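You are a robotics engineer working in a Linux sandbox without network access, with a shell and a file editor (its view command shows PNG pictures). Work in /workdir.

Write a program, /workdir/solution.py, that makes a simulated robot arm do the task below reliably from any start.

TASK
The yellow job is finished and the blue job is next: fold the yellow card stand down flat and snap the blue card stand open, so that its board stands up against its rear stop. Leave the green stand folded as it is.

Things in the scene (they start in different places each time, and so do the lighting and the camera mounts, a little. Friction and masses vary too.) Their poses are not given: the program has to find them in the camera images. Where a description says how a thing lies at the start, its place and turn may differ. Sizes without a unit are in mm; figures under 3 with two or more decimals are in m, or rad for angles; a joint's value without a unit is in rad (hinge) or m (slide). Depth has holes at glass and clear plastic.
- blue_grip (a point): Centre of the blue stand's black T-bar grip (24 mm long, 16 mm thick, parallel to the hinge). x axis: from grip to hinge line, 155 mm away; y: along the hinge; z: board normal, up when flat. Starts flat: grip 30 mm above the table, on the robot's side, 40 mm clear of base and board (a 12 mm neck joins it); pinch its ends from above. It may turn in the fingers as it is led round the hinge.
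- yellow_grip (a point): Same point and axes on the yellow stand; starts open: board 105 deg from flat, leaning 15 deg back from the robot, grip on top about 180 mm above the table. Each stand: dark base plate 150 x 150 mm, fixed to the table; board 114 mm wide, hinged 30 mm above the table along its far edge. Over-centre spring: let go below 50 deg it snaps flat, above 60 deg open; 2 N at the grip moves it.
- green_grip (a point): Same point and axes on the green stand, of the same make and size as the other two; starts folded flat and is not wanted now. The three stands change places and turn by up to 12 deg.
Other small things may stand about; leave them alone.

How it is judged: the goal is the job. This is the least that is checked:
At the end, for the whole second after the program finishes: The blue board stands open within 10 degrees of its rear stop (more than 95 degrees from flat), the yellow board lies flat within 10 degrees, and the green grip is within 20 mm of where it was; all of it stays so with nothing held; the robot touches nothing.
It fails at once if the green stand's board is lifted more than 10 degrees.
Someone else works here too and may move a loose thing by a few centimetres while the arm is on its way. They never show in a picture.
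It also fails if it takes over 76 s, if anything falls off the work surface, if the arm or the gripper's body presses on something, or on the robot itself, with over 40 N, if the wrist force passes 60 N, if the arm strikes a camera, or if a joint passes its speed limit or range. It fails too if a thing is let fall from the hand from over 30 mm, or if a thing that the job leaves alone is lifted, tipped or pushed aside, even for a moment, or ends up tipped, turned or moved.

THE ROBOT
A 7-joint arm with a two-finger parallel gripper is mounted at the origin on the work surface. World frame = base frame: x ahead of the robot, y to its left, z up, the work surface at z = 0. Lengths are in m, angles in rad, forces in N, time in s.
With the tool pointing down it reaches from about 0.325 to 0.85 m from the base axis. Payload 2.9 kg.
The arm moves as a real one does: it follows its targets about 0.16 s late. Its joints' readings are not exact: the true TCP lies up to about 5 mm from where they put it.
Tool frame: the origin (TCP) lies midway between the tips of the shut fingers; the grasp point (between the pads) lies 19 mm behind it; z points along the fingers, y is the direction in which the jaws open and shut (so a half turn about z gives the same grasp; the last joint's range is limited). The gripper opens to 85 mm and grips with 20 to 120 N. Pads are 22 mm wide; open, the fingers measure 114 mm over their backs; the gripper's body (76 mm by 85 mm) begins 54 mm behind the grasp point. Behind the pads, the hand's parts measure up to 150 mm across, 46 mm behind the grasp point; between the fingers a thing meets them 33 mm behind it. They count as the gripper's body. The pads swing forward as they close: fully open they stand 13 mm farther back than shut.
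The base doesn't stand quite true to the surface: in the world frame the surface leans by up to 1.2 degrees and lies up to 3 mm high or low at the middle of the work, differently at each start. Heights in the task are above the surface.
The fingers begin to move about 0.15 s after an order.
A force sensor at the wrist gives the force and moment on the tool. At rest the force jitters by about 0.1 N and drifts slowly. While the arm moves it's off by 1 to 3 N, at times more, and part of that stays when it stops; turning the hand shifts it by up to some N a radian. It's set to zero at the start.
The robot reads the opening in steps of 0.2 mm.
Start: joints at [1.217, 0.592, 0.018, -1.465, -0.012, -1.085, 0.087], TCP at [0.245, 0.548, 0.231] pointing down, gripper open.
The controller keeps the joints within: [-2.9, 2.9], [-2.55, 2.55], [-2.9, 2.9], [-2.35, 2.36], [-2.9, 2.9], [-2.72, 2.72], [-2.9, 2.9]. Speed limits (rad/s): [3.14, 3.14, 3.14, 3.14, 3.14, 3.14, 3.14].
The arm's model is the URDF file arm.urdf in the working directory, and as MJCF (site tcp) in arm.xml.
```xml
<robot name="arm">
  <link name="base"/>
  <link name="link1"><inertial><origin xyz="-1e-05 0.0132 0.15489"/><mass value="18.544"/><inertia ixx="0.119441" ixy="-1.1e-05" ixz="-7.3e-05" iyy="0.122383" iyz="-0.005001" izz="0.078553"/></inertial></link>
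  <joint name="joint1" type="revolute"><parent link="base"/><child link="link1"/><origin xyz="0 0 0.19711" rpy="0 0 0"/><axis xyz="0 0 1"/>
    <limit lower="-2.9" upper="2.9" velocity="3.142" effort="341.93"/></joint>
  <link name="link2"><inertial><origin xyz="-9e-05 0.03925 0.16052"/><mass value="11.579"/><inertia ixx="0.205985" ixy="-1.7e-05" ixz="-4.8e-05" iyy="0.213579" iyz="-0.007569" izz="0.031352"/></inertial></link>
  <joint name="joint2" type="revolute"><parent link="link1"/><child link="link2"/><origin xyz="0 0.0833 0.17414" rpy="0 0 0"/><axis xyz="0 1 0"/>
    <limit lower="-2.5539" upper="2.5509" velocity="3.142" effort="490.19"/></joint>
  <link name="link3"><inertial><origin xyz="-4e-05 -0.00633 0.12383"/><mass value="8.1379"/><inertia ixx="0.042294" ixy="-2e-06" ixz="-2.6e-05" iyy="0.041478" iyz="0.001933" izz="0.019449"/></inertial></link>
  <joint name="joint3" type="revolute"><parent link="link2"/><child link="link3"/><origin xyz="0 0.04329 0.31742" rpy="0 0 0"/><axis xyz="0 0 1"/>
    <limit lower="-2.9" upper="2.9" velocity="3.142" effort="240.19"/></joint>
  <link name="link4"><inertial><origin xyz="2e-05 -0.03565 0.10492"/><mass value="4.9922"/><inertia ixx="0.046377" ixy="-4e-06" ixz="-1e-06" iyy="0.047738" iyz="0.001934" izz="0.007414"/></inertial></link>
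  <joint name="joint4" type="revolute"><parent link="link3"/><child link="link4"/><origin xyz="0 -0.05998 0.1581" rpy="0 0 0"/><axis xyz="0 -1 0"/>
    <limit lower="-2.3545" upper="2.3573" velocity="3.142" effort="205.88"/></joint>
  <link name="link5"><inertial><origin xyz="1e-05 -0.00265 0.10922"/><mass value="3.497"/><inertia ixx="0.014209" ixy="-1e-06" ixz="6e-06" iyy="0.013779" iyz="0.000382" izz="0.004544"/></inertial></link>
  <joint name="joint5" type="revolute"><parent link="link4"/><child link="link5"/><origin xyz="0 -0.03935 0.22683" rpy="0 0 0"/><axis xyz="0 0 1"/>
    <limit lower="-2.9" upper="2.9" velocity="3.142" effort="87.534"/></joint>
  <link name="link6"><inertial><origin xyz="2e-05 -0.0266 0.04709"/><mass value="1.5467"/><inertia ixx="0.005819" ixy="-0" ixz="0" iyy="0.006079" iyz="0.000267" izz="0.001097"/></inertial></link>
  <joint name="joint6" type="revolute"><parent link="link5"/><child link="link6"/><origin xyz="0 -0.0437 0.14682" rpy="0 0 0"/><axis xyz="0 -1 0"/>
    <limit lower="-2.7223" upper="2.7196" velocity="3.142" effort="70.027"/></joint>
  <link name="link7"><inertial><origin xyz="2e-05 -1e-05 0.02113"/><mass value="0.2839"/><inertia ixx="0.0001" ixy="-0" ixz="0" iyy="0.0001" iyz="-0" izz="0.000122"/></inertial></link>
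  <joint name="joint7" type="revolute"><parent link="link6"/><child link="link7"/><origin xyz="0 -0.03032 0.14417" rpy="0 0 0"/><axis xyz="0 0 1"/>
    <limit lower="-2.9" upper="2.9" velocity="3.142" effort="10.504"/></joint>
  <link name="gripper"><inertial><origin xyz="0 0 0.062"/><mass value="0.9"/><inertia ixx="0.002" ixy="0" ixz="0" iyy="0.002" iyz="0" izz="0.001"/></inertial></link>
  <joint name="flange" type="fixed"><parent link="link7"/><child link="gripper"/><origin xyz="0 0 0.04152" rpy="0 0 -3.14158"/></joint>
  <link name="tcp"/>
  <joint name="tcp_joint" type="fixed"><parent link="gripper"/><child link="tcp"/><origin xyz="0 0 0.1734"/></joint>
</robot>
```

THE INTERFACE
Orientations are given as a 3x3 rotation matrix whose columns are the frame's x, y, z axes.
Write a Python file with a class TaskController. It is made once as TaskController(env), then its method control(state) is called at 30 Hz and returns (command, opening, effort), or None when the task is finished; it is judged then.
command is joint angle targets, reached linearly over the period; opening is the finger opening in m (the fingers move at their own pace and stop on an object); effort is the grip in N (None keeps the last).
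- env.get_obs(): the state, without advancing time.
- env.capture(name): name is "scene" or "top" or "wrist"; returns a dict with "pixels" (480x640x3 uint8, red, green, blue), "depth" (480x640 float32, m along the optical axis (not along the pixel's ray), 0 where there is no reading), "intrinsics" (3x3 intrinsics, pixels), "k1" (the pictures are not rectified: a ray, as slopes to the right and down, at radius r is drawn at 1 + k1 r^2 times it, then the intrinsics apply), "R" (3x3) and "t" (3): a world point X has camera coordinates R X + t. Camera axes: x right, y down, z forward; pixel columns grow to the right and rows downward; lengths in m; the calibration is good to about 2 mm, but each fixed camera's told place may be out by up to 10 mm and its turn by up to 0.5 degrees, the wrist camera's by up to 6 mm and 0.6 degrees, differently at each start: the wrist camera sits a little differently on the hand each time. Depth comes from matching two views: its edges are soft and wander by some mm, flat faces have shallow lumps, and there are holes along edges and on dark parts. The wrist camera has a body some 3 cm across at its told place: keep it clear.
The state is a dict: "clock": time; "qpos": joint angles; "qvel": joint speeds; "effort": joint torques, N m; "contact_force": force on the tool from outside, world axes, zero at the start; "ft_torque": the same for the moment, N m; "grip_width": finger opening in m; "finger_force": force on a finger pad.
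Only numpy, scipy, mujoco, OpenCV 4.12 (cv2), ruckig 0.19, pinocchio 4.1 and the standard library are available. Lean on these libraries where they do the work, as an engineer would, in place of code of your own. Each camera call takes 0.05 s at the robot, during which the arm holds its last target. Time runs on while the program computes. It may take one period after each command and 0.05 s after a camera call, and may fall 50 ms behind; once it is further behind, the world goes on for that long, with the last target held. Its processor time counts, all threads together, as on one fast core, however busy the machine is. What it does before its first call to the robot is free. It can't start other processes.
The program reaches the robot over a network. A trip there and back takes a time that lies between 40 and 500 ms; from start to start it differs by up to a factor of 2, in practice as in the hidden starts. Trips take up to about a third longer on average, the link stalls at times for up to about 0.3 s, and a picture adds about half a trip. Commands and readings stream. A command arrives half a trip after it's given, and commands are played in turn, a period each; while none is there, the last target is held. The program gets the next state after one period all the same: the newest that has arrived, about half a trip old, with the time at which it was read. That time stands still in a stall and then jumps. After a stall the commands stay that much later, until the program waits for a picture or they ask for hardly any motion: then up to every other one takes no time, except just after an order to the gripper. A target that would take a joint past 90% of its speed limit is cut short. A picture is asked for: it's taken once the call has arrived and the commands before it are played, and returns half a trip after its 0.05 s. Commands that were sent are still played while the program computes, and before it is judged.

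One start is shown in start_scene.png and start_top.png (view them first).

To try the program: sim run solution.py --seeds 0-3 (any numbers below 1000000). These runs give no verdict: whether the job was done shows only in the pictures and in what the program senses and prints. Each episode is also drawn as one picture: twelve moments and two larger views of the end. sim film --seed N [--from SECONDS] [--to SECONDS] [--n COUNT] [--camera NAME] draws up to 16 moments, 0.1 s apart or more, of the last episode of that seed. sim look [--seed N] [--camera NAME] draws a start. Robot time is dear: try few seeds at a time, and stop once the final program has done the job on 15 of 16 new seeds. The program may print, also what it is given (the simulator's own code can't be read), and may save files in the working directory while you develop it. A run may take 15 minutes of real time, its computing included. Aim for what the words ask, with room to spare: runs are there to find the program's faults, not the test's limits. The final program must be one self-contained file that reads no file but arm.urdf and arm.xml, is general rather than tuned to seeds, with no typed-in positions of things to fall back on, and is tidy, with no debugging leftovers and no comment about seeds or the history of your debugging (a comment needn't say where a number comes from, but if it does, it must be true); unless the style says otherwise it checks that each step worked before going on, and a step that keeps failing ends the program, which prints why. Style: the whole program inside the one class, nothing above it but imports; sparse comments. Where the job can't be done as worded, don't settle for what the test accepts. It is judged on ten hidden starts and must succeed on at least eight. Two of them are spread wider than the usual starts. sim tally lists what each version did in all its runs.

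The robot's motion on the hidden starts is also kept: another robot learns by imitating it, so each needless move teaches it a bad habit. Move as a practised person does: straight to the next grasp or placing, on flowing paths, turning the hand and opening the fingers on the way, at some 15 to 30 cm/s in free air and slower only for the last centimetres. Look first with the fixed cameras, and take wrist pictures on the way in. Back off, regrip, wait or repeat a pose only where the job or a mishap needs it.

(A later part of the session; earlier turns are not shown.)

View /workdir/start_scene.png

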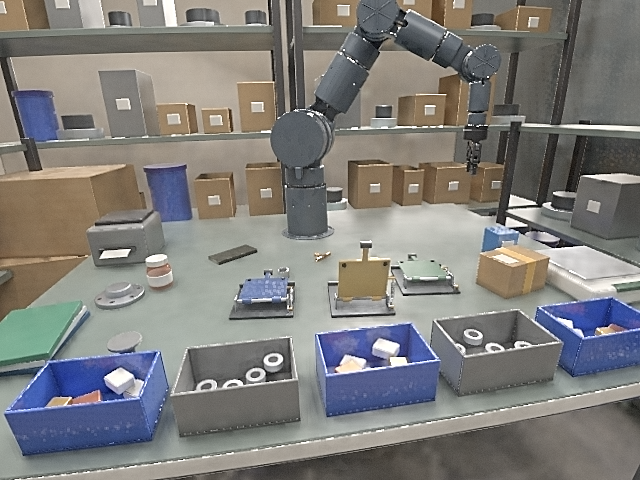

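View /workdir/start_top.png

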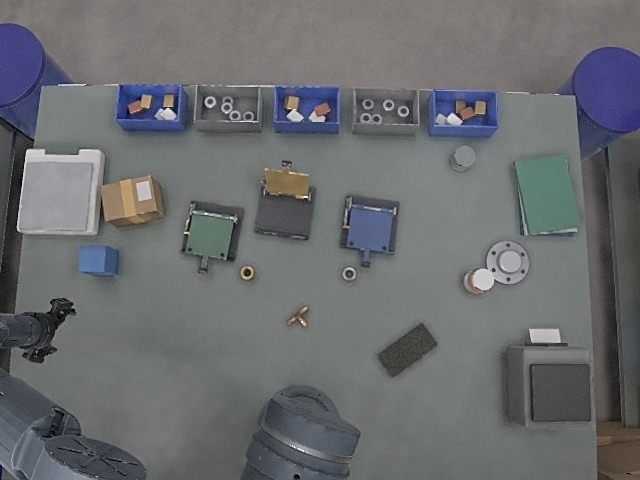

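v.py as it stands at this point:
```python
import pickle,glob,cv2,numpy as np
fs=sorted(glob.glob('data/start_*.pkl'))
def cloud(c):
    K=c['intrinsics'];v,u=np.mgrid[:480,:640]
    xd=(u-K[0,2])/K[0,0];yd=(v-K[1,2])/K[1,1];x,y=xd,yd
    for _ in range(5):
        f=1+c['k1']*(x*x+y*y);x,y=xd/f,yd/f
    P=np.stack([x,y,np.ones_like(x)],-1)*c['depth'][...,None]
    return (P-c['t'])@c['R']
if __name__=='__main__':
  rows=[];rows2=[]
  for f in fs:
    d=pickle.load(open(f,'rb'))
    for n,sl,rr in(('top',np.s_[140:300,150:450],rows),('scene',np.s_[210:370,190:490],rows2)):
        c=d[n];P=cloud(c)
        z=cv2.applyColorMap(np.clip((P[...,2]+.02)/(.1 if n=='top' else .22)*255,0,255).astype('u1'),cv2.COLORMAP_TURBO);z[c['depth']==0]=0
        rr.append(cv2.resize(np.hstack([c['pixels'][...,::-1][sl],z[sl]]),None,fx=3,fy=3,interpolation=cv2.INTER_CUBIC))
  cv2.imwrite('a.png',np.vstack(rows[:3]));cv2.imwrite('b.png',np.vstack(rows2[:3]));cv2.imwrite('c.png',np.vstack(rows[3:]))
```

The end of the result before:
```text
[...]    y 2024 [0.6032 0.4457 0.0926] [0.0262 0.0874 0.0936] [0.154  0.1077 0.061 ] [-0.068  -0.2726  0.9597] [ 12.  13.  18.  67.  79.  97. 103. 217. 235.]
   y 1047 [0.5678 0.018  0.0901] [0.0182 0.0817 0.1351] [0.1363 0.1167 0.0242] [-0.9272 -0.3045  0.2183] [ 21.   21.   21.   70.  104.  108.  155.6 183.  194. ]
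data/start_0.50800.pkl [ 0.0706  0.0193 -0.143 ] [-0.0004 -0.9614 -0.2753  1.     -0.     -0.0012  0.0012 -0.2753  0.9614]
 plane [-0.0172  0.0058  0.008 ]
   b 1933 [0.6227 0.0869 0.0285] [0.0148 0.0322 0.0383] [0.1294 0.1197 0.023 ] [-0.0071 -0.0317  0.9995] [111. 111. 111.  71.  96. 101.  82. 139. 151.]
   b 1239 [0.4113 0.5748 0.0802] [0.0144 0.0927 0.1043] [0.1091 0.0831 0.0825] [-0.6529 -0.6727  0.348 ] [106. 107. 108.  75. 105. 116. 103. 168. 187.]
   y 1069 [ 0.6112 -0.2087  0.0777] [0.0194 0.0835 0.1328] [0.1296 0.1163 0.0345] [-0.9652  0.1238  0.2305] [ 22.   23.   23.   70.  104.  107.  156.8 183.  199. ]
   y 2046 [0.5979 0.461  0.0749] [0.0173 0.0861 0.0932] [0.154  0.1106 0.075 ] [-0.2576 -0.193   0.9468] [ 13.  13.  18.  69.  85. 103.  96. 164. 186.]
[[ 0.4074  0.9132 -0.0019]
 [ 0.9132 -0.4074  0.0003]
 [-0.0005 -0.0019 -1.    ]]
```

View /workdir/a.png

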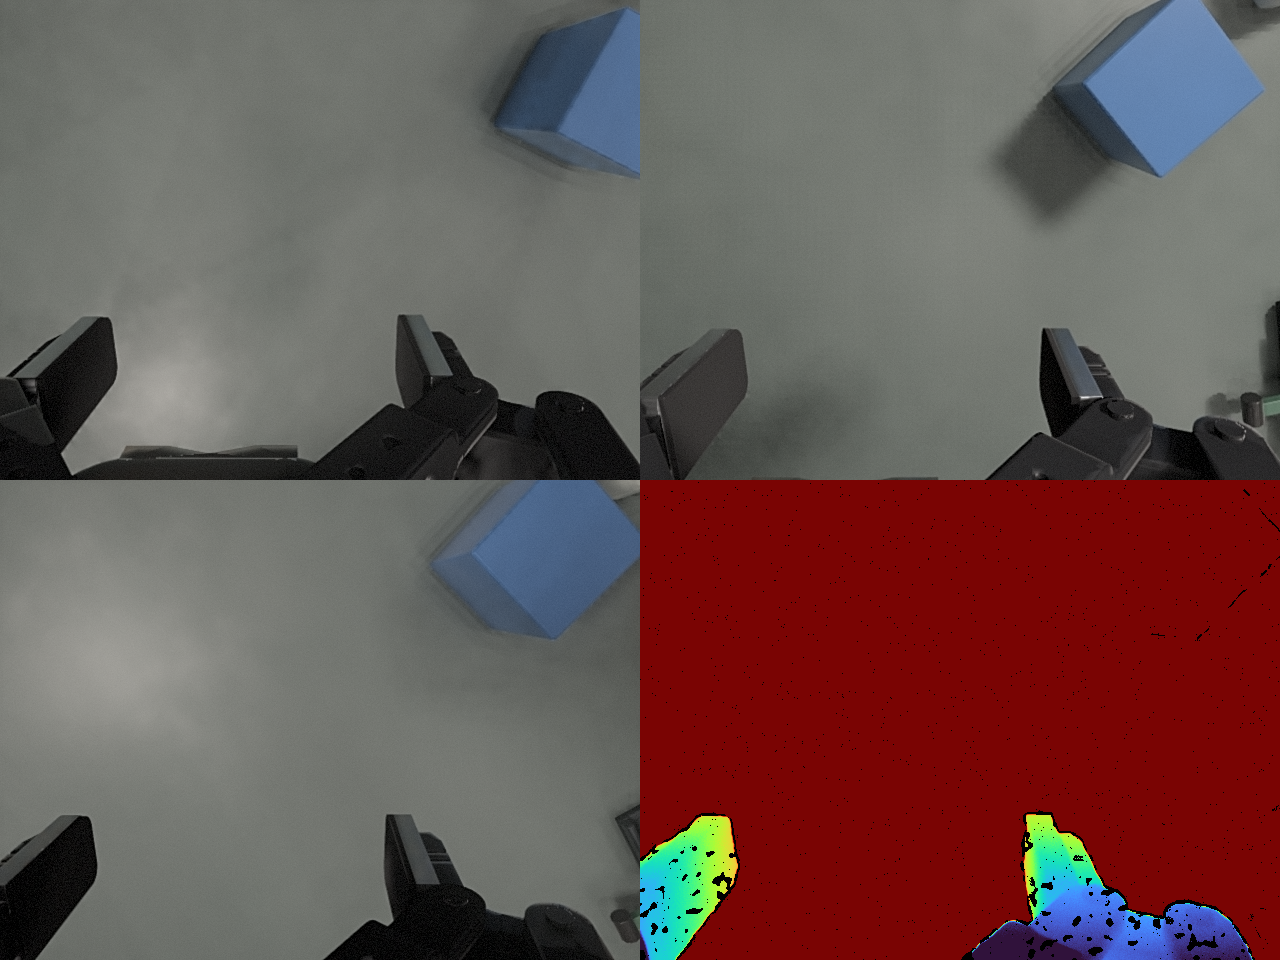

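```bash
cd /workdir; cat > t2.py <<'E'
from v import *
import mujoco
np.set_printoptions(precision=1,suppress=True,linewidth=150)
m=mujoco.MjModel.from_xml_path('arm.xml');D=mujoco.MjData(m)
ims=[]
for f in fs:
    d=pickle.load(open(f,'rb'));c=d['wrist'];P=cloud(c)
    D.qpos[:]=d['st']['qpos'];mujoco.mj_kinematics(m,D);R=D.site_xmat[0].reshape(3,3)
    T=(P-D.site_xpos[0])@R*1000
    k=(c['depth']>0)&(c['depth']<.2)&(T[...,2]>-60);Q=T[k]
    im=np.zeros((400,1500,3),'u1')
    for q in Q:
        cv2.circle(im,(int(300+q[1]*5),int(200-q[0]*5)),0,(255,255,255));cv2.circle(im,(int(900+q[1]*5),int(20-q[2]*5)),0,(255,255,0));cv2.circle(im,(int(1350+q[0]*5),int(20-q[2]*5)),0,(0,255,255) if q[1]>0 else (255,0,255))
    ims.append(im)
    o=[]
    for s in(-1,1):
        A=Q[Q[:,1]*s>0];tip=np.percentile(A[:,2],99);B=A[(A[:,2]<tip-5)&(A[:,2]>tip-28)]
        fr=np.percentile(B[:,0],92);C=B[(B[:,0]<fr-5)&(B[:,0]>fr-17)];C=C[s*C[:,1]<np.percentile(s*C[:,1],10)+4]
        o.append([fr,np.median(C[:,1]),tip])
    o=np.array(o);print(o.ravel(),o.mean(0),o[1]-o[0])
cv2.imwrite('a.png',np.vstack(ims[:4]))
E
python3 t2.py
```

View /workdir/a.png

```text
[ 12.8 -43.2   4.5  13.2  42.2   1.9] [13.  -0.5  3.2] [ 0.5 85.5 -2.6]
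[ 12.2 -43.3  -5.4  11.4  42.3   6.4] [11.8 -0.5  0.5] [-0.8 85.6 11.8]
[  7.6 -42.5  -0.5   7.6  43.    4.5] [7.6 0.2 2. ] [ 0.  85.5  5. ]
[ 16.3 -41.8  -0.6  16.   43.6   4.7] [16.2  0.9  2.1] [-0.3 85.5  5.4]
[  8.3 -41.6  -0.2   8.6  44.    4.1] [8.4 1.2 1.9] [ 0.4 85.6  4.3]
[  9.3 -47.5  -4.6   9.8  38.1   4.8] [ 9.5 -4.7  0.1] [ 0.5 85.6  9.4]
```

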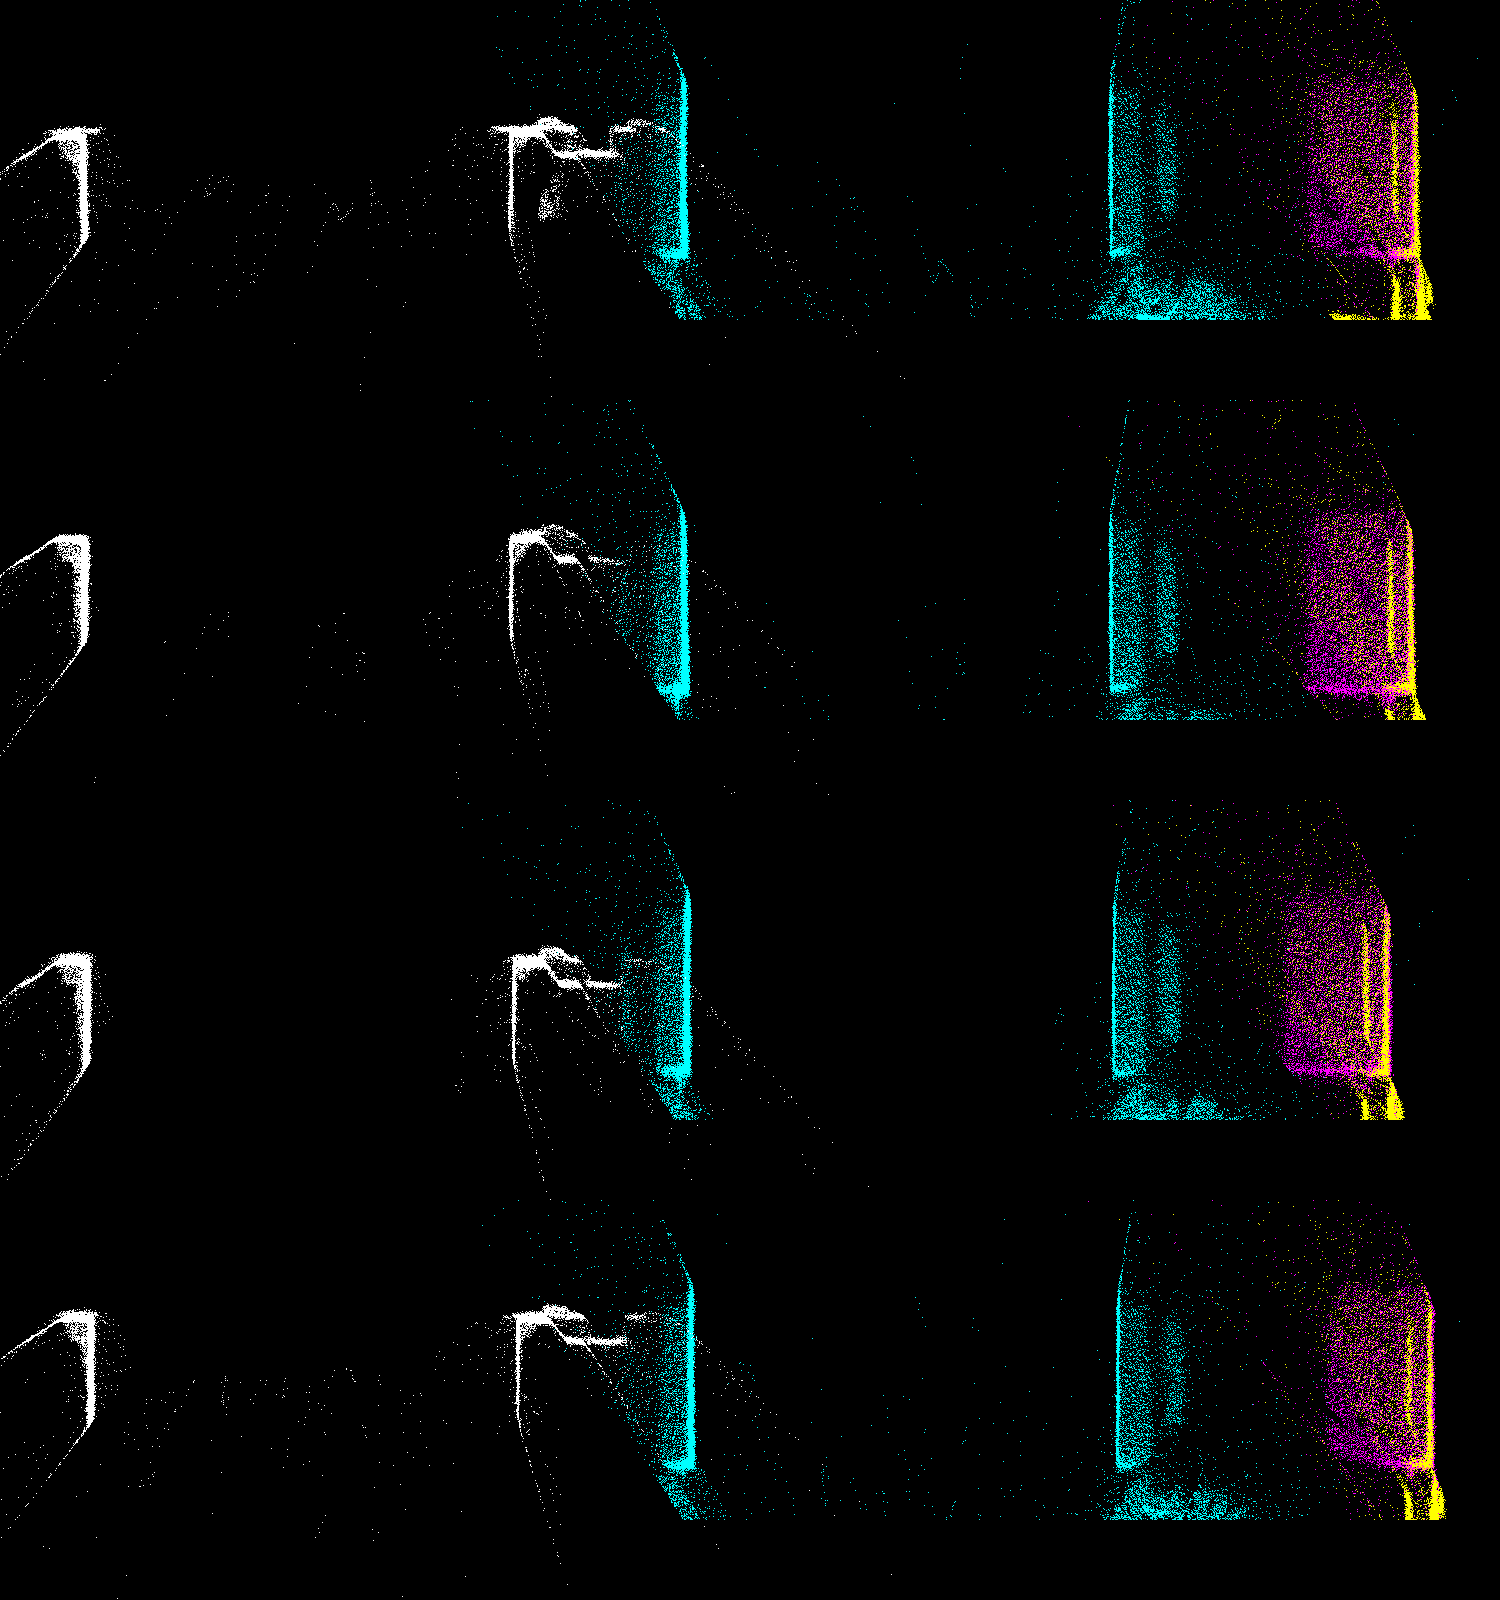

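```bash
cd /workdir; cat > grab2.py <<'E'
import numpy as np, pickle, cv2, mujoco
from scipy.spatial.transform import Rotation as Ro, Slerp
def cloud(c):
    K=c['intrinsics'];v,u=np.mgrid[:480,:640]
    xd=(u-K[0,2])/K[0,0];yd=(v-K[1,2])/K[1,1];x,y=xd,yd
    for _ in range(4):
        f=1+c['k1']*(x*x+y*y);x,y=xd/f,yd/f
    return (np.stack([x,y,np.ones_like(x)],-1)*c['depth'][...,None]-c['t'])@c['R']
class TaskController:
    def __init__(s, env):
        s.env=env;s.m=mujoco.MjModel.from_xml_path('arm.xml');s.d=mujoco.MjData(s.m);s.g=s.run();s.log=[]
    def fk(s,q):
        s.d.qpos[:]=q;mujoco.mj_kinematics(s.m,s.d);mujoco.mj_comPos(s.m,s.d);return s.d.site_xpos[0].copy(),s.d.site_xmat[0].reshape(3,3).copy()
    def move(s,p1,R1):
        p0,R0=s.fk(s.q);n=int(30*np.linalg.norm(p1-p0)/.17);sl=Slerp([0,1],Ro.from_matrix([R0,R1]))
        for i in range(1,n+1):
            u=i/n;u=u**3*(10-15*u+6*u*u);R=sl(min(u,1)).as_matrix()
            for _ in range(3):
                p,Rc=s.fk(s.q);J=np.zeros((6,7));mujoco.mj_jacSite(s.m,s.d,J[:3],J[3:],0);J[:,2]=0
                s.q=s.q+np.linalg.pinv(J)@np.r_[p0+(p1-p0)*u-p,Ro.from_matrix(R@Rc.T).as_rotvec()]
            yield s.q,.046,20
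    def run(s):
        s.q=s.st['qpos'].copy();d={'st':s.st}
        for n in('top','wrist'):d[n]=s.env.capture(n)
        c=d['top'];P=cloud(c);hsv=cv2.cvtColor(c['pixels'],cv2.COLOR_RGB2HSV)
        for n,lo,hi in(('y',(12,60,40),(34,255,255)),('b',(98,40,40),(128,255,255))):
            N,L,S,_=cv2.connectedComponentsWithStats(cv2.inRange(hsv,lo,hi))
            for i in range(1,N):
                if S[i,4]<600:continue
                Q=P[(L==i)&(c['depth']>0)];m=Q.mean(0);u,sv,vt=np.linalg.svd(Q-m,full_matrices=False)
                if not(.3<m[0]<.75 and abs(m[1])<.45):continue
                if n=='y' and abs(vt[2,2])<.4:
                    yaw=np.arctan(vt[2,1]/vt[2,0]);f=np.array([np.cos(yaw),np.sin(yaw),0]);p=m-.045*f+[0,0,.145];tilt=.26
                if n=='b' and m[2]<.05:
                    yaw=np.radians((cv2.minAreaRect(Q[np.linalg.norm(Q-m,axis=1)<.08][:,:2].astype('f4'))[2]+45)%90-45);f=np.array([np.cos(yaw),np.sin(yaw),0]);p=m-.095*f+[0,0,.065];tilt=0
            yield from s.move(p,Ro.from_euler('ZYX',[yaw,-tilt,np.pi]).as_matrix())
            d[n]=s.env.capture('wrist');d[n+'st']=s.env.get_obs()
            for _ in range(25):yield s.q,.046,20
            d[n+'2']=s.env.capture('wrist');d[n+'st2']=s.env.get_obs()
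            if n=='y':yield from s.move(p-.13*f-[0,0,.1],Ro.from_euler('ZYX',[yaw,0,np.pi]).as_matrix())
        d['log']=s.log
        pickle.dump(d,open('/workdir/data/look_%.5f.pkl'%abs(c['t'][0]+c['t'][1]),'wb'))
    def control(s, st):
        s.st=st;r=next(s.g,None);s.log.append((st,s.q));return r
E
sim run grab2.py --seeds 1-3; cat > t3.py <<'E'
from v import *
rows=[]
for f in sorted(glob.glob('data/look*')):
    d=pickle.load(open(f,'rb'));r=[]
    for n in 'yb':
        c=d[n];P=cloud(c)
        z=cv2.applyColorMap(np.clip((P[...,2]+.02)/(.1 if n=='b' else .22)*255,0,255).astype('u1'),cv2.COLORMAP_TURBO);z[c['depth']==0]=0
        r+=[c['pixels'][...,::-1],z]
    rows.append(np.hstack(r))
cv2.imwrite('a.png',cv2.resize(np.vstack(rows),None,fx=.75,fy=.75,interpolation=cv2.INTER_AREA))
E
python3 t3.py; ls pics
```

View /workdir/a.png

```text
seed 1: ran (11.13 s)
  peaks (forces smoothed over 0.04 s; joint_speed as a share of its limit): {'wrist_N': 2.07, 'joint_speed': 0.24}
seed 2: ran (10.67 s)
  peaks (forces smoothed over 0.04 s; joint_speed as a share of its limit): {'wrist_N': 1.89, 'joint_speed': 0.44}
seed 3: ran (11.59 s)
  peaks (forces smoothed over 0.04 s; joint_speed as a share of its limit): {'wrist_N': 1.92, 'joint_speed': 0.26}
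seed 1 drawn, picture: /workdir/pics/film_9_1.png
seed 2 drawn, picture: /workdir/pics/film_9_2.png
seed 3 drawn, picture: /workdir/pics/film_9_3.png
3 run
film_9_1.png
film_9_2.png
film_9_3.png
```

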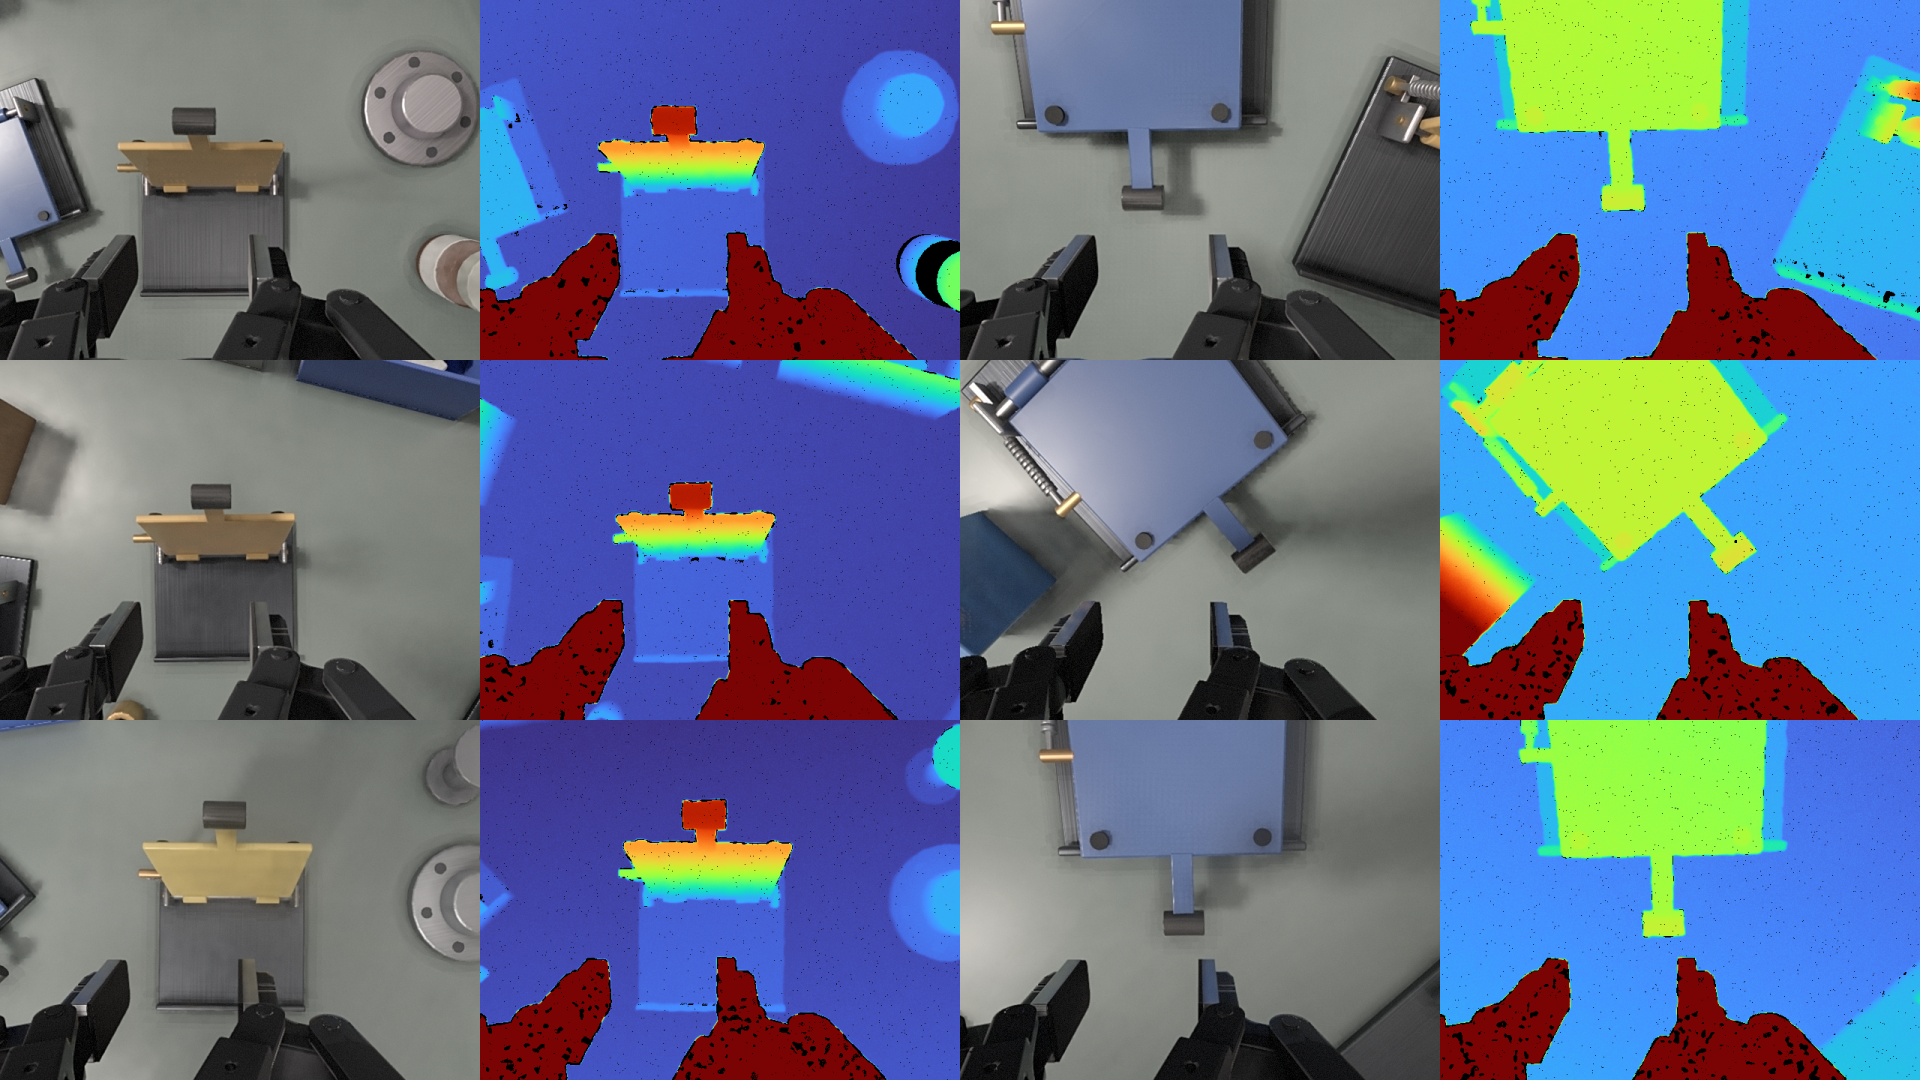

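```bash
cd /workdir; python3 -c "import matplotlib" ; cat > t4.py <<'E'
from v import *
import mujoco
np.set_printoptions(precision=1,suppress=True,linewidth=150)
m=mujoco.MjModel.from_xml_path('arm.xml');D=mujoco.MjData(m)
def fk(q):
    D.qpos[:]=q;mujoco.mj_kinematics(m,D);return D.site_xpos[0].copy()*1e3
def plane(c):
    P=cloud(c);ok=(c['depth']>0)&(abs(P[...,2])<.03)&(P[...,0]>.25)&(P[...,0]<.85)&(abs(P[...,1])<.55)
    Q=P[ok];k=abs(Q[:,2]-np.percentile(Q[:,2],30))<.008
    for t in(.006,.004,.003,.003,.003):
        A=np.c_[Q[:,:2],np.ones(len(Q))];co=np.linalg.lstsq(A[k],Q[k,2],rcond=None)[0];k=abs(A@co-Q[:,2])<t
    return co
ims=[]
for f in sorted(glob.glob('data/look*')):
    d=pickle.load(open(f,'rb'));print(f)
    for n in('top','wrist','y','y2','b','b2'):print(n,plane(d[n])*1e3,-d[n]['R'].T@d[n]['t']*1e3)
    for st,q in d['log'][::14]:print('%.2f'%st['clock'],fk(q),fk(st['qpos'])-fk(q),(st['qpos']-q)*1e3,st['contact_force'],'%.4f'%st['grip_width'])
    row=[]
    for n in('y2','b2'):
        c=d[n];P=cloud(c)[c['depth']>0];co=plane(c);P[:,2]-=P[:,:2]@co[:2]+co[2];r=c['R'][0];P[:,:2]+=(c['R'].T@c['t'])[:2]
        x=P@[-r[1],r[0],0];y=P@[r[0],r[1],0];k=abs(y+.02)<.03
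        im=np.zeros((800,900),'u1');u=(450+x[k]*4000).astype(int);v=(780-P[k,2]*4000).astype(int);o=(u>=0)&(u<900)&(v>=0)&(v<800);im[20::40]=60;im[:,10::40]=60;im[v[o],u[o]]=255;row.append(im)
    ims.append(np.hstack(row))
cv2.imwrite('a.png',np.vstack([ims[0],ims[2]]))
E
python3 t4.py
```

View /workdir/a.png

```text
data/look_0.46889.pkl
top [ 17.2  -0.7 -10.9] [ 234.5  -42.1 1481. ]
wrist [11.6 -2.9 -5.6] [290.7 604.8 367.3]
y [10.  13.  -5.1] [ 538.9 -292.9  386.2]
y2 [10. 13. -5.] [ 539.  -293.4  386.2]
b [ 8.4 11.4 -5.7] [589.8 -92.1 234.8]
b2 [ 8.4 11.3 -5.6] [594.8 -87.7 237.1]
0.00 [243.7 547.  225.1] [-0.  0. -0.] [ 0.  0.  0.  0.  0. -0. -0.] [0. 0. 0.] 0.0854
0.85 [246.  540.1 225.2] [-2.3  6.9  0. ] [  6.7  11.    0.   20.5   1.9 -11.   -7.1] [-0.2 -0.1  0.1] 0.0591
1.32 [257.9 504.8 225.4] [-11.4  28.6  -2.8] [ 30.2  48.8   0.1  81.2  11.8 -43.8 -28.1] [-0.6  0.5 -0. ] 0.0460
1.78 [282.8 430.5 225.8] [-19.4  58.2  -0.2] [ 70.2  80.9  -0.1 141.6  18.7 -75.  -49.4] [ 0.   0.4 -0.1] 0.0460
2.25 [319.8 320.3 226.5] [-27.7  84.7   0.8] [134.5  95.   -0.4 158.5  27.4 -84.5 -42.4] [0.3 0.4 0.4] 0.0460
2.72 [364.8 186.5 227.3] [-32.7 101.1   1.7] [222.9  70.4  -0.8 112.6  21.3 -72.9  17.3] [ 0.4  0.3 -0.2] 0.0460
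3.15 [411.8  46.6 228.1] [-37.  114.2   2.2] [306.    6.7  -1.   21.  -10.3 -55.7 103.7] [-0.5  0.2  0. ] 0.0460
3.64 [454.5 -80.6 228.9] [-35.9  92.6   3.4] [241.3 -69.3  -1.3 -83.8 -44.7 -17.4  95.6] [-0.4 -1.2  0.5] 0.0460
4.10 [ 487.5 -179.   229.5] [-29.2  72.7   4.3] [ 151.2  -85.2   -0.8 -112.8  -37.9    9.8   40.4] [ 0.2 -0.7  0.4] 0.0460
4.58 [ 507.7 -239.1  229.8] [-14.6  40.7   5.6] [ 70.7 -62.1  -0.7 -84.2 -20.3  27.5   4.7] [-0.1 -0.5  0.8] 0.0460
5.06 [ 515.5 -262.3  230. ] [-4.8 13.5 -0.2] [ 20.6 -16.   -0.4 -26.7  -4.1   7.5  -3.5] [ 0.2 -1.   0.3] 0.0460
5.77 [ 516.2 -264.4  230. ] [-0.1  0.   0.1] [ 0.3 -0.3 -0.3 -0.2 -0.   0.  -0.3] [-0.1 -0.5  0.4] 0.0460
6.25 [ 516.2 -264.4  230. ] [-0.1 -0.1  0. ] [ 0.  -0.  -0.3 -0.  -0.   0.  -0. ] [-0.2 -0.9  0.2] 0.0460
6.97 [ 503.6 -259.8  219.6] [12.5 -4.8 10.4] [ 0.5 -3.9 -0.3 21.2  2.   1.7 -1. ] [ 0.1 -0.6  0.4] 0.0460
7.45 [ 406.8 -224.3  140.4] [ 69.5 -24.2  56.3] [  2.3 -51.9  -0.4 109.6  19.8 -14.4  -7.8] [ 0.1 -0.7  0.6] 0.0460
7.92 [ 401.7 -210.9  127.9] [-4.7 -9.6  4.7] [-24.5  -9.7  -0.    2.    2.6  -8.4  -5. ] [-0.8 -0.7 -0.2] 0.0460
8.38 [ 482.9 -116.5  105.4] [-71.2 -75.3  16.5] [-190.6  -82.9   -0.3 -102.9    2.3   11.2  -11. ] [-1.1 -1.9  1.3] 0.0460
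8.84 [524.2 -68.5  94. ] [-22.8 -25.6   3. ] [-55.5 -32.    2.3 -58.    0.9  28.9  10. ] [-0.2  0.3 -0.2] 0.0460
9.58 [524.2 -68.5  94. ] [ 0.3  0.8 -0. ] [-0.6 -0.5  1.9 -0.5  0.   0.6  0.2] [ 0.1 -0.7 -0. ] 0.0460
data/look_0.47977.pkl
top [ 6.1 14.4  3.5] [ 246.2  -37.6 1487. ]
wrist [ 5.9  4.4 -1.1] [290.5 604.7 373.8]
y [-3.5  6.9 -1.8] [623.4 105.2 396.9]
y2 [-3.5  7.  -1.8] [624.4 104.1 397. ]
b [-3.   5.9  0.3] [425.7 364.4 247. ]
b2 [-3.   5.9  0.3] [426.5 367.8 249.9]
0.00 [243.9 548.2 230.9] [-0.  0. -0.] [ 0.  0.  0.  0.  0. -0. -0.] [0. 0. 0.] 0.0854
0.91 [253.9 535.6 231.2] [-10.   12.6  -0. ] [ 20.8  18.    0.1  33.3   4.4 -21.5  -7.7] [ 0.2 -0.  -0.4] 0.0603
1.38 [299.8 478.2 232.5] [-35.   44.   -0.5] [ 79.7  54.5   0.1  97.9  15.9 -66.3 -20.6] [-0.2 -0.1 -0.8] 0.0460
1.84 [380.2 377.4 234.8] [-57.2  72.6  -0.4] [155.5  58.2  -0.2 103.1  18.8 -85.7  -9.4] [ 0.4  0.2 -0.3] 0.0460
2.31 [472.2 262.2 237.4] [-62.4  79.2   0.5] [191.1  13.3  -0.5  31.    1.3 -64.1  26.6] [ 0.3 -0.1 -0.1] 0.0460
2.78 [546.7 168.9 239.6] [-47.2  56.2   1.8] [138.5 -28.3  -0.6 -35.8 -21.2 -26.4  29. ] [-0.3  0.1 -1.1] 0.0460
3.25 [583.9 122.2 240.6] [-24.2  22.    4.5] [ 56.1 -32.9  -0.7 -39.  -17.   -5.8  11.7] [-1.2 -1.2  0. ] 0.0460
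3.92 [589.3 115.5 240.8] [-0.4  0.1  0.1] [ 0.8 -0.6 -0.4 -0.7 -0.4 -0.1  0.3] [-0.9 -0.4  0. ] 0.0460
4.38 [589.3 115.5 240.8] [-0.  -0.2  0. ] [ 0.1 -0.1 -0.4 -0.1 -0.  -0.   0. ] [-0.7 -0.3  0. ] 0.0460
5.18 [583.9 114.1 236.5] [5.4 1.1 4.3] [-0.1 -1.1 -0.4  8.8 -0.6  1.2  0.2] [-0.7 -0.4 -0. ] 0.0460
5.65 [487.4  90.3 160. ] [76.2 18.5 59.1] [ -2.  -40.6  -0.4 114.7  -7.2   2.6   2.8] [-0.5 -0.  -0.1] 0.0460
6.10 [462.7  86.  140.6] [ 7.7 -1.1  5. ] [-6.2 -4.4 -0.2 12.1 -0.6 -4.  -7.5] [-1.4 -0.5 -0.9] 0.0460
6.58 [448.2 144.8 134.8] [ 12.9 -50.4   5.5] [-110.   -10.8   -0.4    1.9    0.4  -11.2 -228. ] [-0.1 -1.4 -0.5] 0.0460
7.06 [415.  279.5 121.4] [ 17.7 -96.5   7.7] [-186.9  -51.5   -0.3  -73.6    2.    13.  -412.1] [-1.4 -1.2 -0.3] 0.0460
7.49 [386.7 394.8 110. ] [ 18.  -78.4   5.5] [-129.4  -66.7    1.6 -119.9    3.1   57.2 -321.6] [-0.5 -0.4  0.1] 0.0460
7.98 [379.7 422.9 107.2] [  0.3 -11.6  -2.7] [-16.7  -9.6   1.9 -30.1   3.3  22.6 -46.9] [-1.5  0.2  0.2] 0.0460
8.70 [379.7 422.9 107.2] [-0.7  0.8 -0.1] [-0.3 -0.4  1.6 -0.5  0.9  0.7 -0.1] [-1.1 -0.6 -0. ] 0.0460
data/look_0.50800.pkl
top [-17.2   5.6   7.7] [ 261.   -30.4 1482.7]
wrist [-22.7 -10.6  12.9] [290.4 604.8 373.8]
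y [-27.7   1.4  12.4] [ 595.  -225.7  378.9]
y2 [-27.6   1.4  12.4] [ 595.5 -225.6  378.8]
b [-28.9  -2.3  13.1] [611.9  52.4 234.2]
b2 [-29.   -2.5  13.2] [614.4  56.5 236.1]
0.00 [243.7 548.2 230.9] [-0.  0.  0.] [ 0.  0.  0.  0.  0. -0. -0.] [0. 0. 0.] 0.0854
0.76 [246.8 541.  230.8] [-3.   7.3  0.4] [  8.   10.7   0.   21.    1.9 -11.7  -5.2] [-0.2  0.2 -0.6] 0.0541
1.23 [262.8 503.9 230.4] [-11.9  26.3   0.6] [ 31.5  37.5   0.   70.1   9.1 -39.3 -17. ] [-0.5  0.3 -0.1] 0.0460
1.69 [295.8 427.1 229.6] [-21.3  50.2   1.1] [ 71.2  63.   -0.2 113.2  14.3 -63.9 -23.3] [-0.7  0.  -0.2] 0.0460
2.16 [343.9 315.2 228.4] [-29.4  70.5   2.5] [130.1  64.3  -0.5 113.6  16.8 -69.4  -2.7] [-0.   0.5 -0.6] 0.0460
2.62 [400.9 182.4 226.9] [-33.6  81.1   3.5] [193.7  30.7  -0.9  60.6   3.  -56.6  55.3] [-1.1  0.2  0.6] 0.0460
3.09 [458.6  48.2 225.4] [-32.   78.2   4.4] [205.9 -23.8  -1.1 -19.7 -32.  -30.   90.6] [-1.9 -0.3 -1.2] 0.0460
3.56 [508.4 -67.7 224.2] [-32.5  64.1   5.9] [150.3 -66.5  -1.1 -82.  -38.8  -0.8  63.4] [-2.7 -0.6 -0.8] 0.0460
4.03 [ 543.9 -150.1  223.3] [-21.9  42.9   6. ] [ 82.7 -61.7  -0.9 -82.9 -26.8  19.6  23.3] [-3.5 -0.  -0.6] 0.0460
4.47 [ 562.1 -192.7  222.8] [-10.2  21.8   1.1] [ 36.2 -28.1  -0.7 -44.4  -9.5  13.3   3.5] [-2.7 -0.  -0.3] 0.0460
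4.96 [ 566.5 -202.9  222.7] [-1.7  3.2  0.1] [ 5.5 -4.2 -0.6 -7.  -1.3  2.1  0.1] [-3.3 -0.3 -0.4] 0.0460
5.59 [ 566.6 -202.9  222.7] [-0.2 -0.2  0.1] [ 0.1 -0.2 -0.5 -0.1 -0.   0.   0. ] [-2.9  0.3 -0.3] 0.0460
6.06 [ 566.6 -202.9  222.7] [ 0.2  0.3 -0. ] [-0.1 -0.   0.7  0.  -0.   0.   0. ] [-3.1 -0.1 -0.4] 0.0460
6.70 [ 502.1 -194.7  172.7] [62.1 -7.1 47.2] [  6.1 -25.9   1.   98.   32.2  -1.7 -15.7] [-1.7 -1.2  1.8] 0.0460
7.17 [ 437.6 -186.4  122.7] [18.4 -0.5 15.6] [  1.7 -17.7   1.   33.6  17.  -21.1  -9.6] [-4.1  0.8 -0.8] 0.0460
7.63 [ 459.1 -143.2  116.8] [-19.7 -41.3   6.2] [-94.8 -17.6   0.2  -9.5   0.9  -7.   45.8] [-3.5 -1.4  0.1] 0.0460
8.10 [520.6 -19.8  99.8] [-42.9 -75.8   8.4] [-155.   -57.     1.1  -88.1    1.3   23.6  108.8] [-2.9 -0.3  0.4] 0.0460
8.57 [545.9  30.9  92.9] [-10.9 -17.   -1.1] [-31.3 -14.9   1.8 -37.4   0.6  23.   32.3] [-1.1  0.3 -0.7] 0.0460
9.20 [545.9  31.   92.9] [0.1 0.5 0.1] [-0.7 -0.7  1.4 -0.6  0.   0.6  0.1] [-1.1 -0.4 -0.1] 0.0460
Traceback (most recent call last):
  File "<string>", line 1, in <module>
    import matplotlib
ModuleNotFoundError: No module named 'matplotlib'
```

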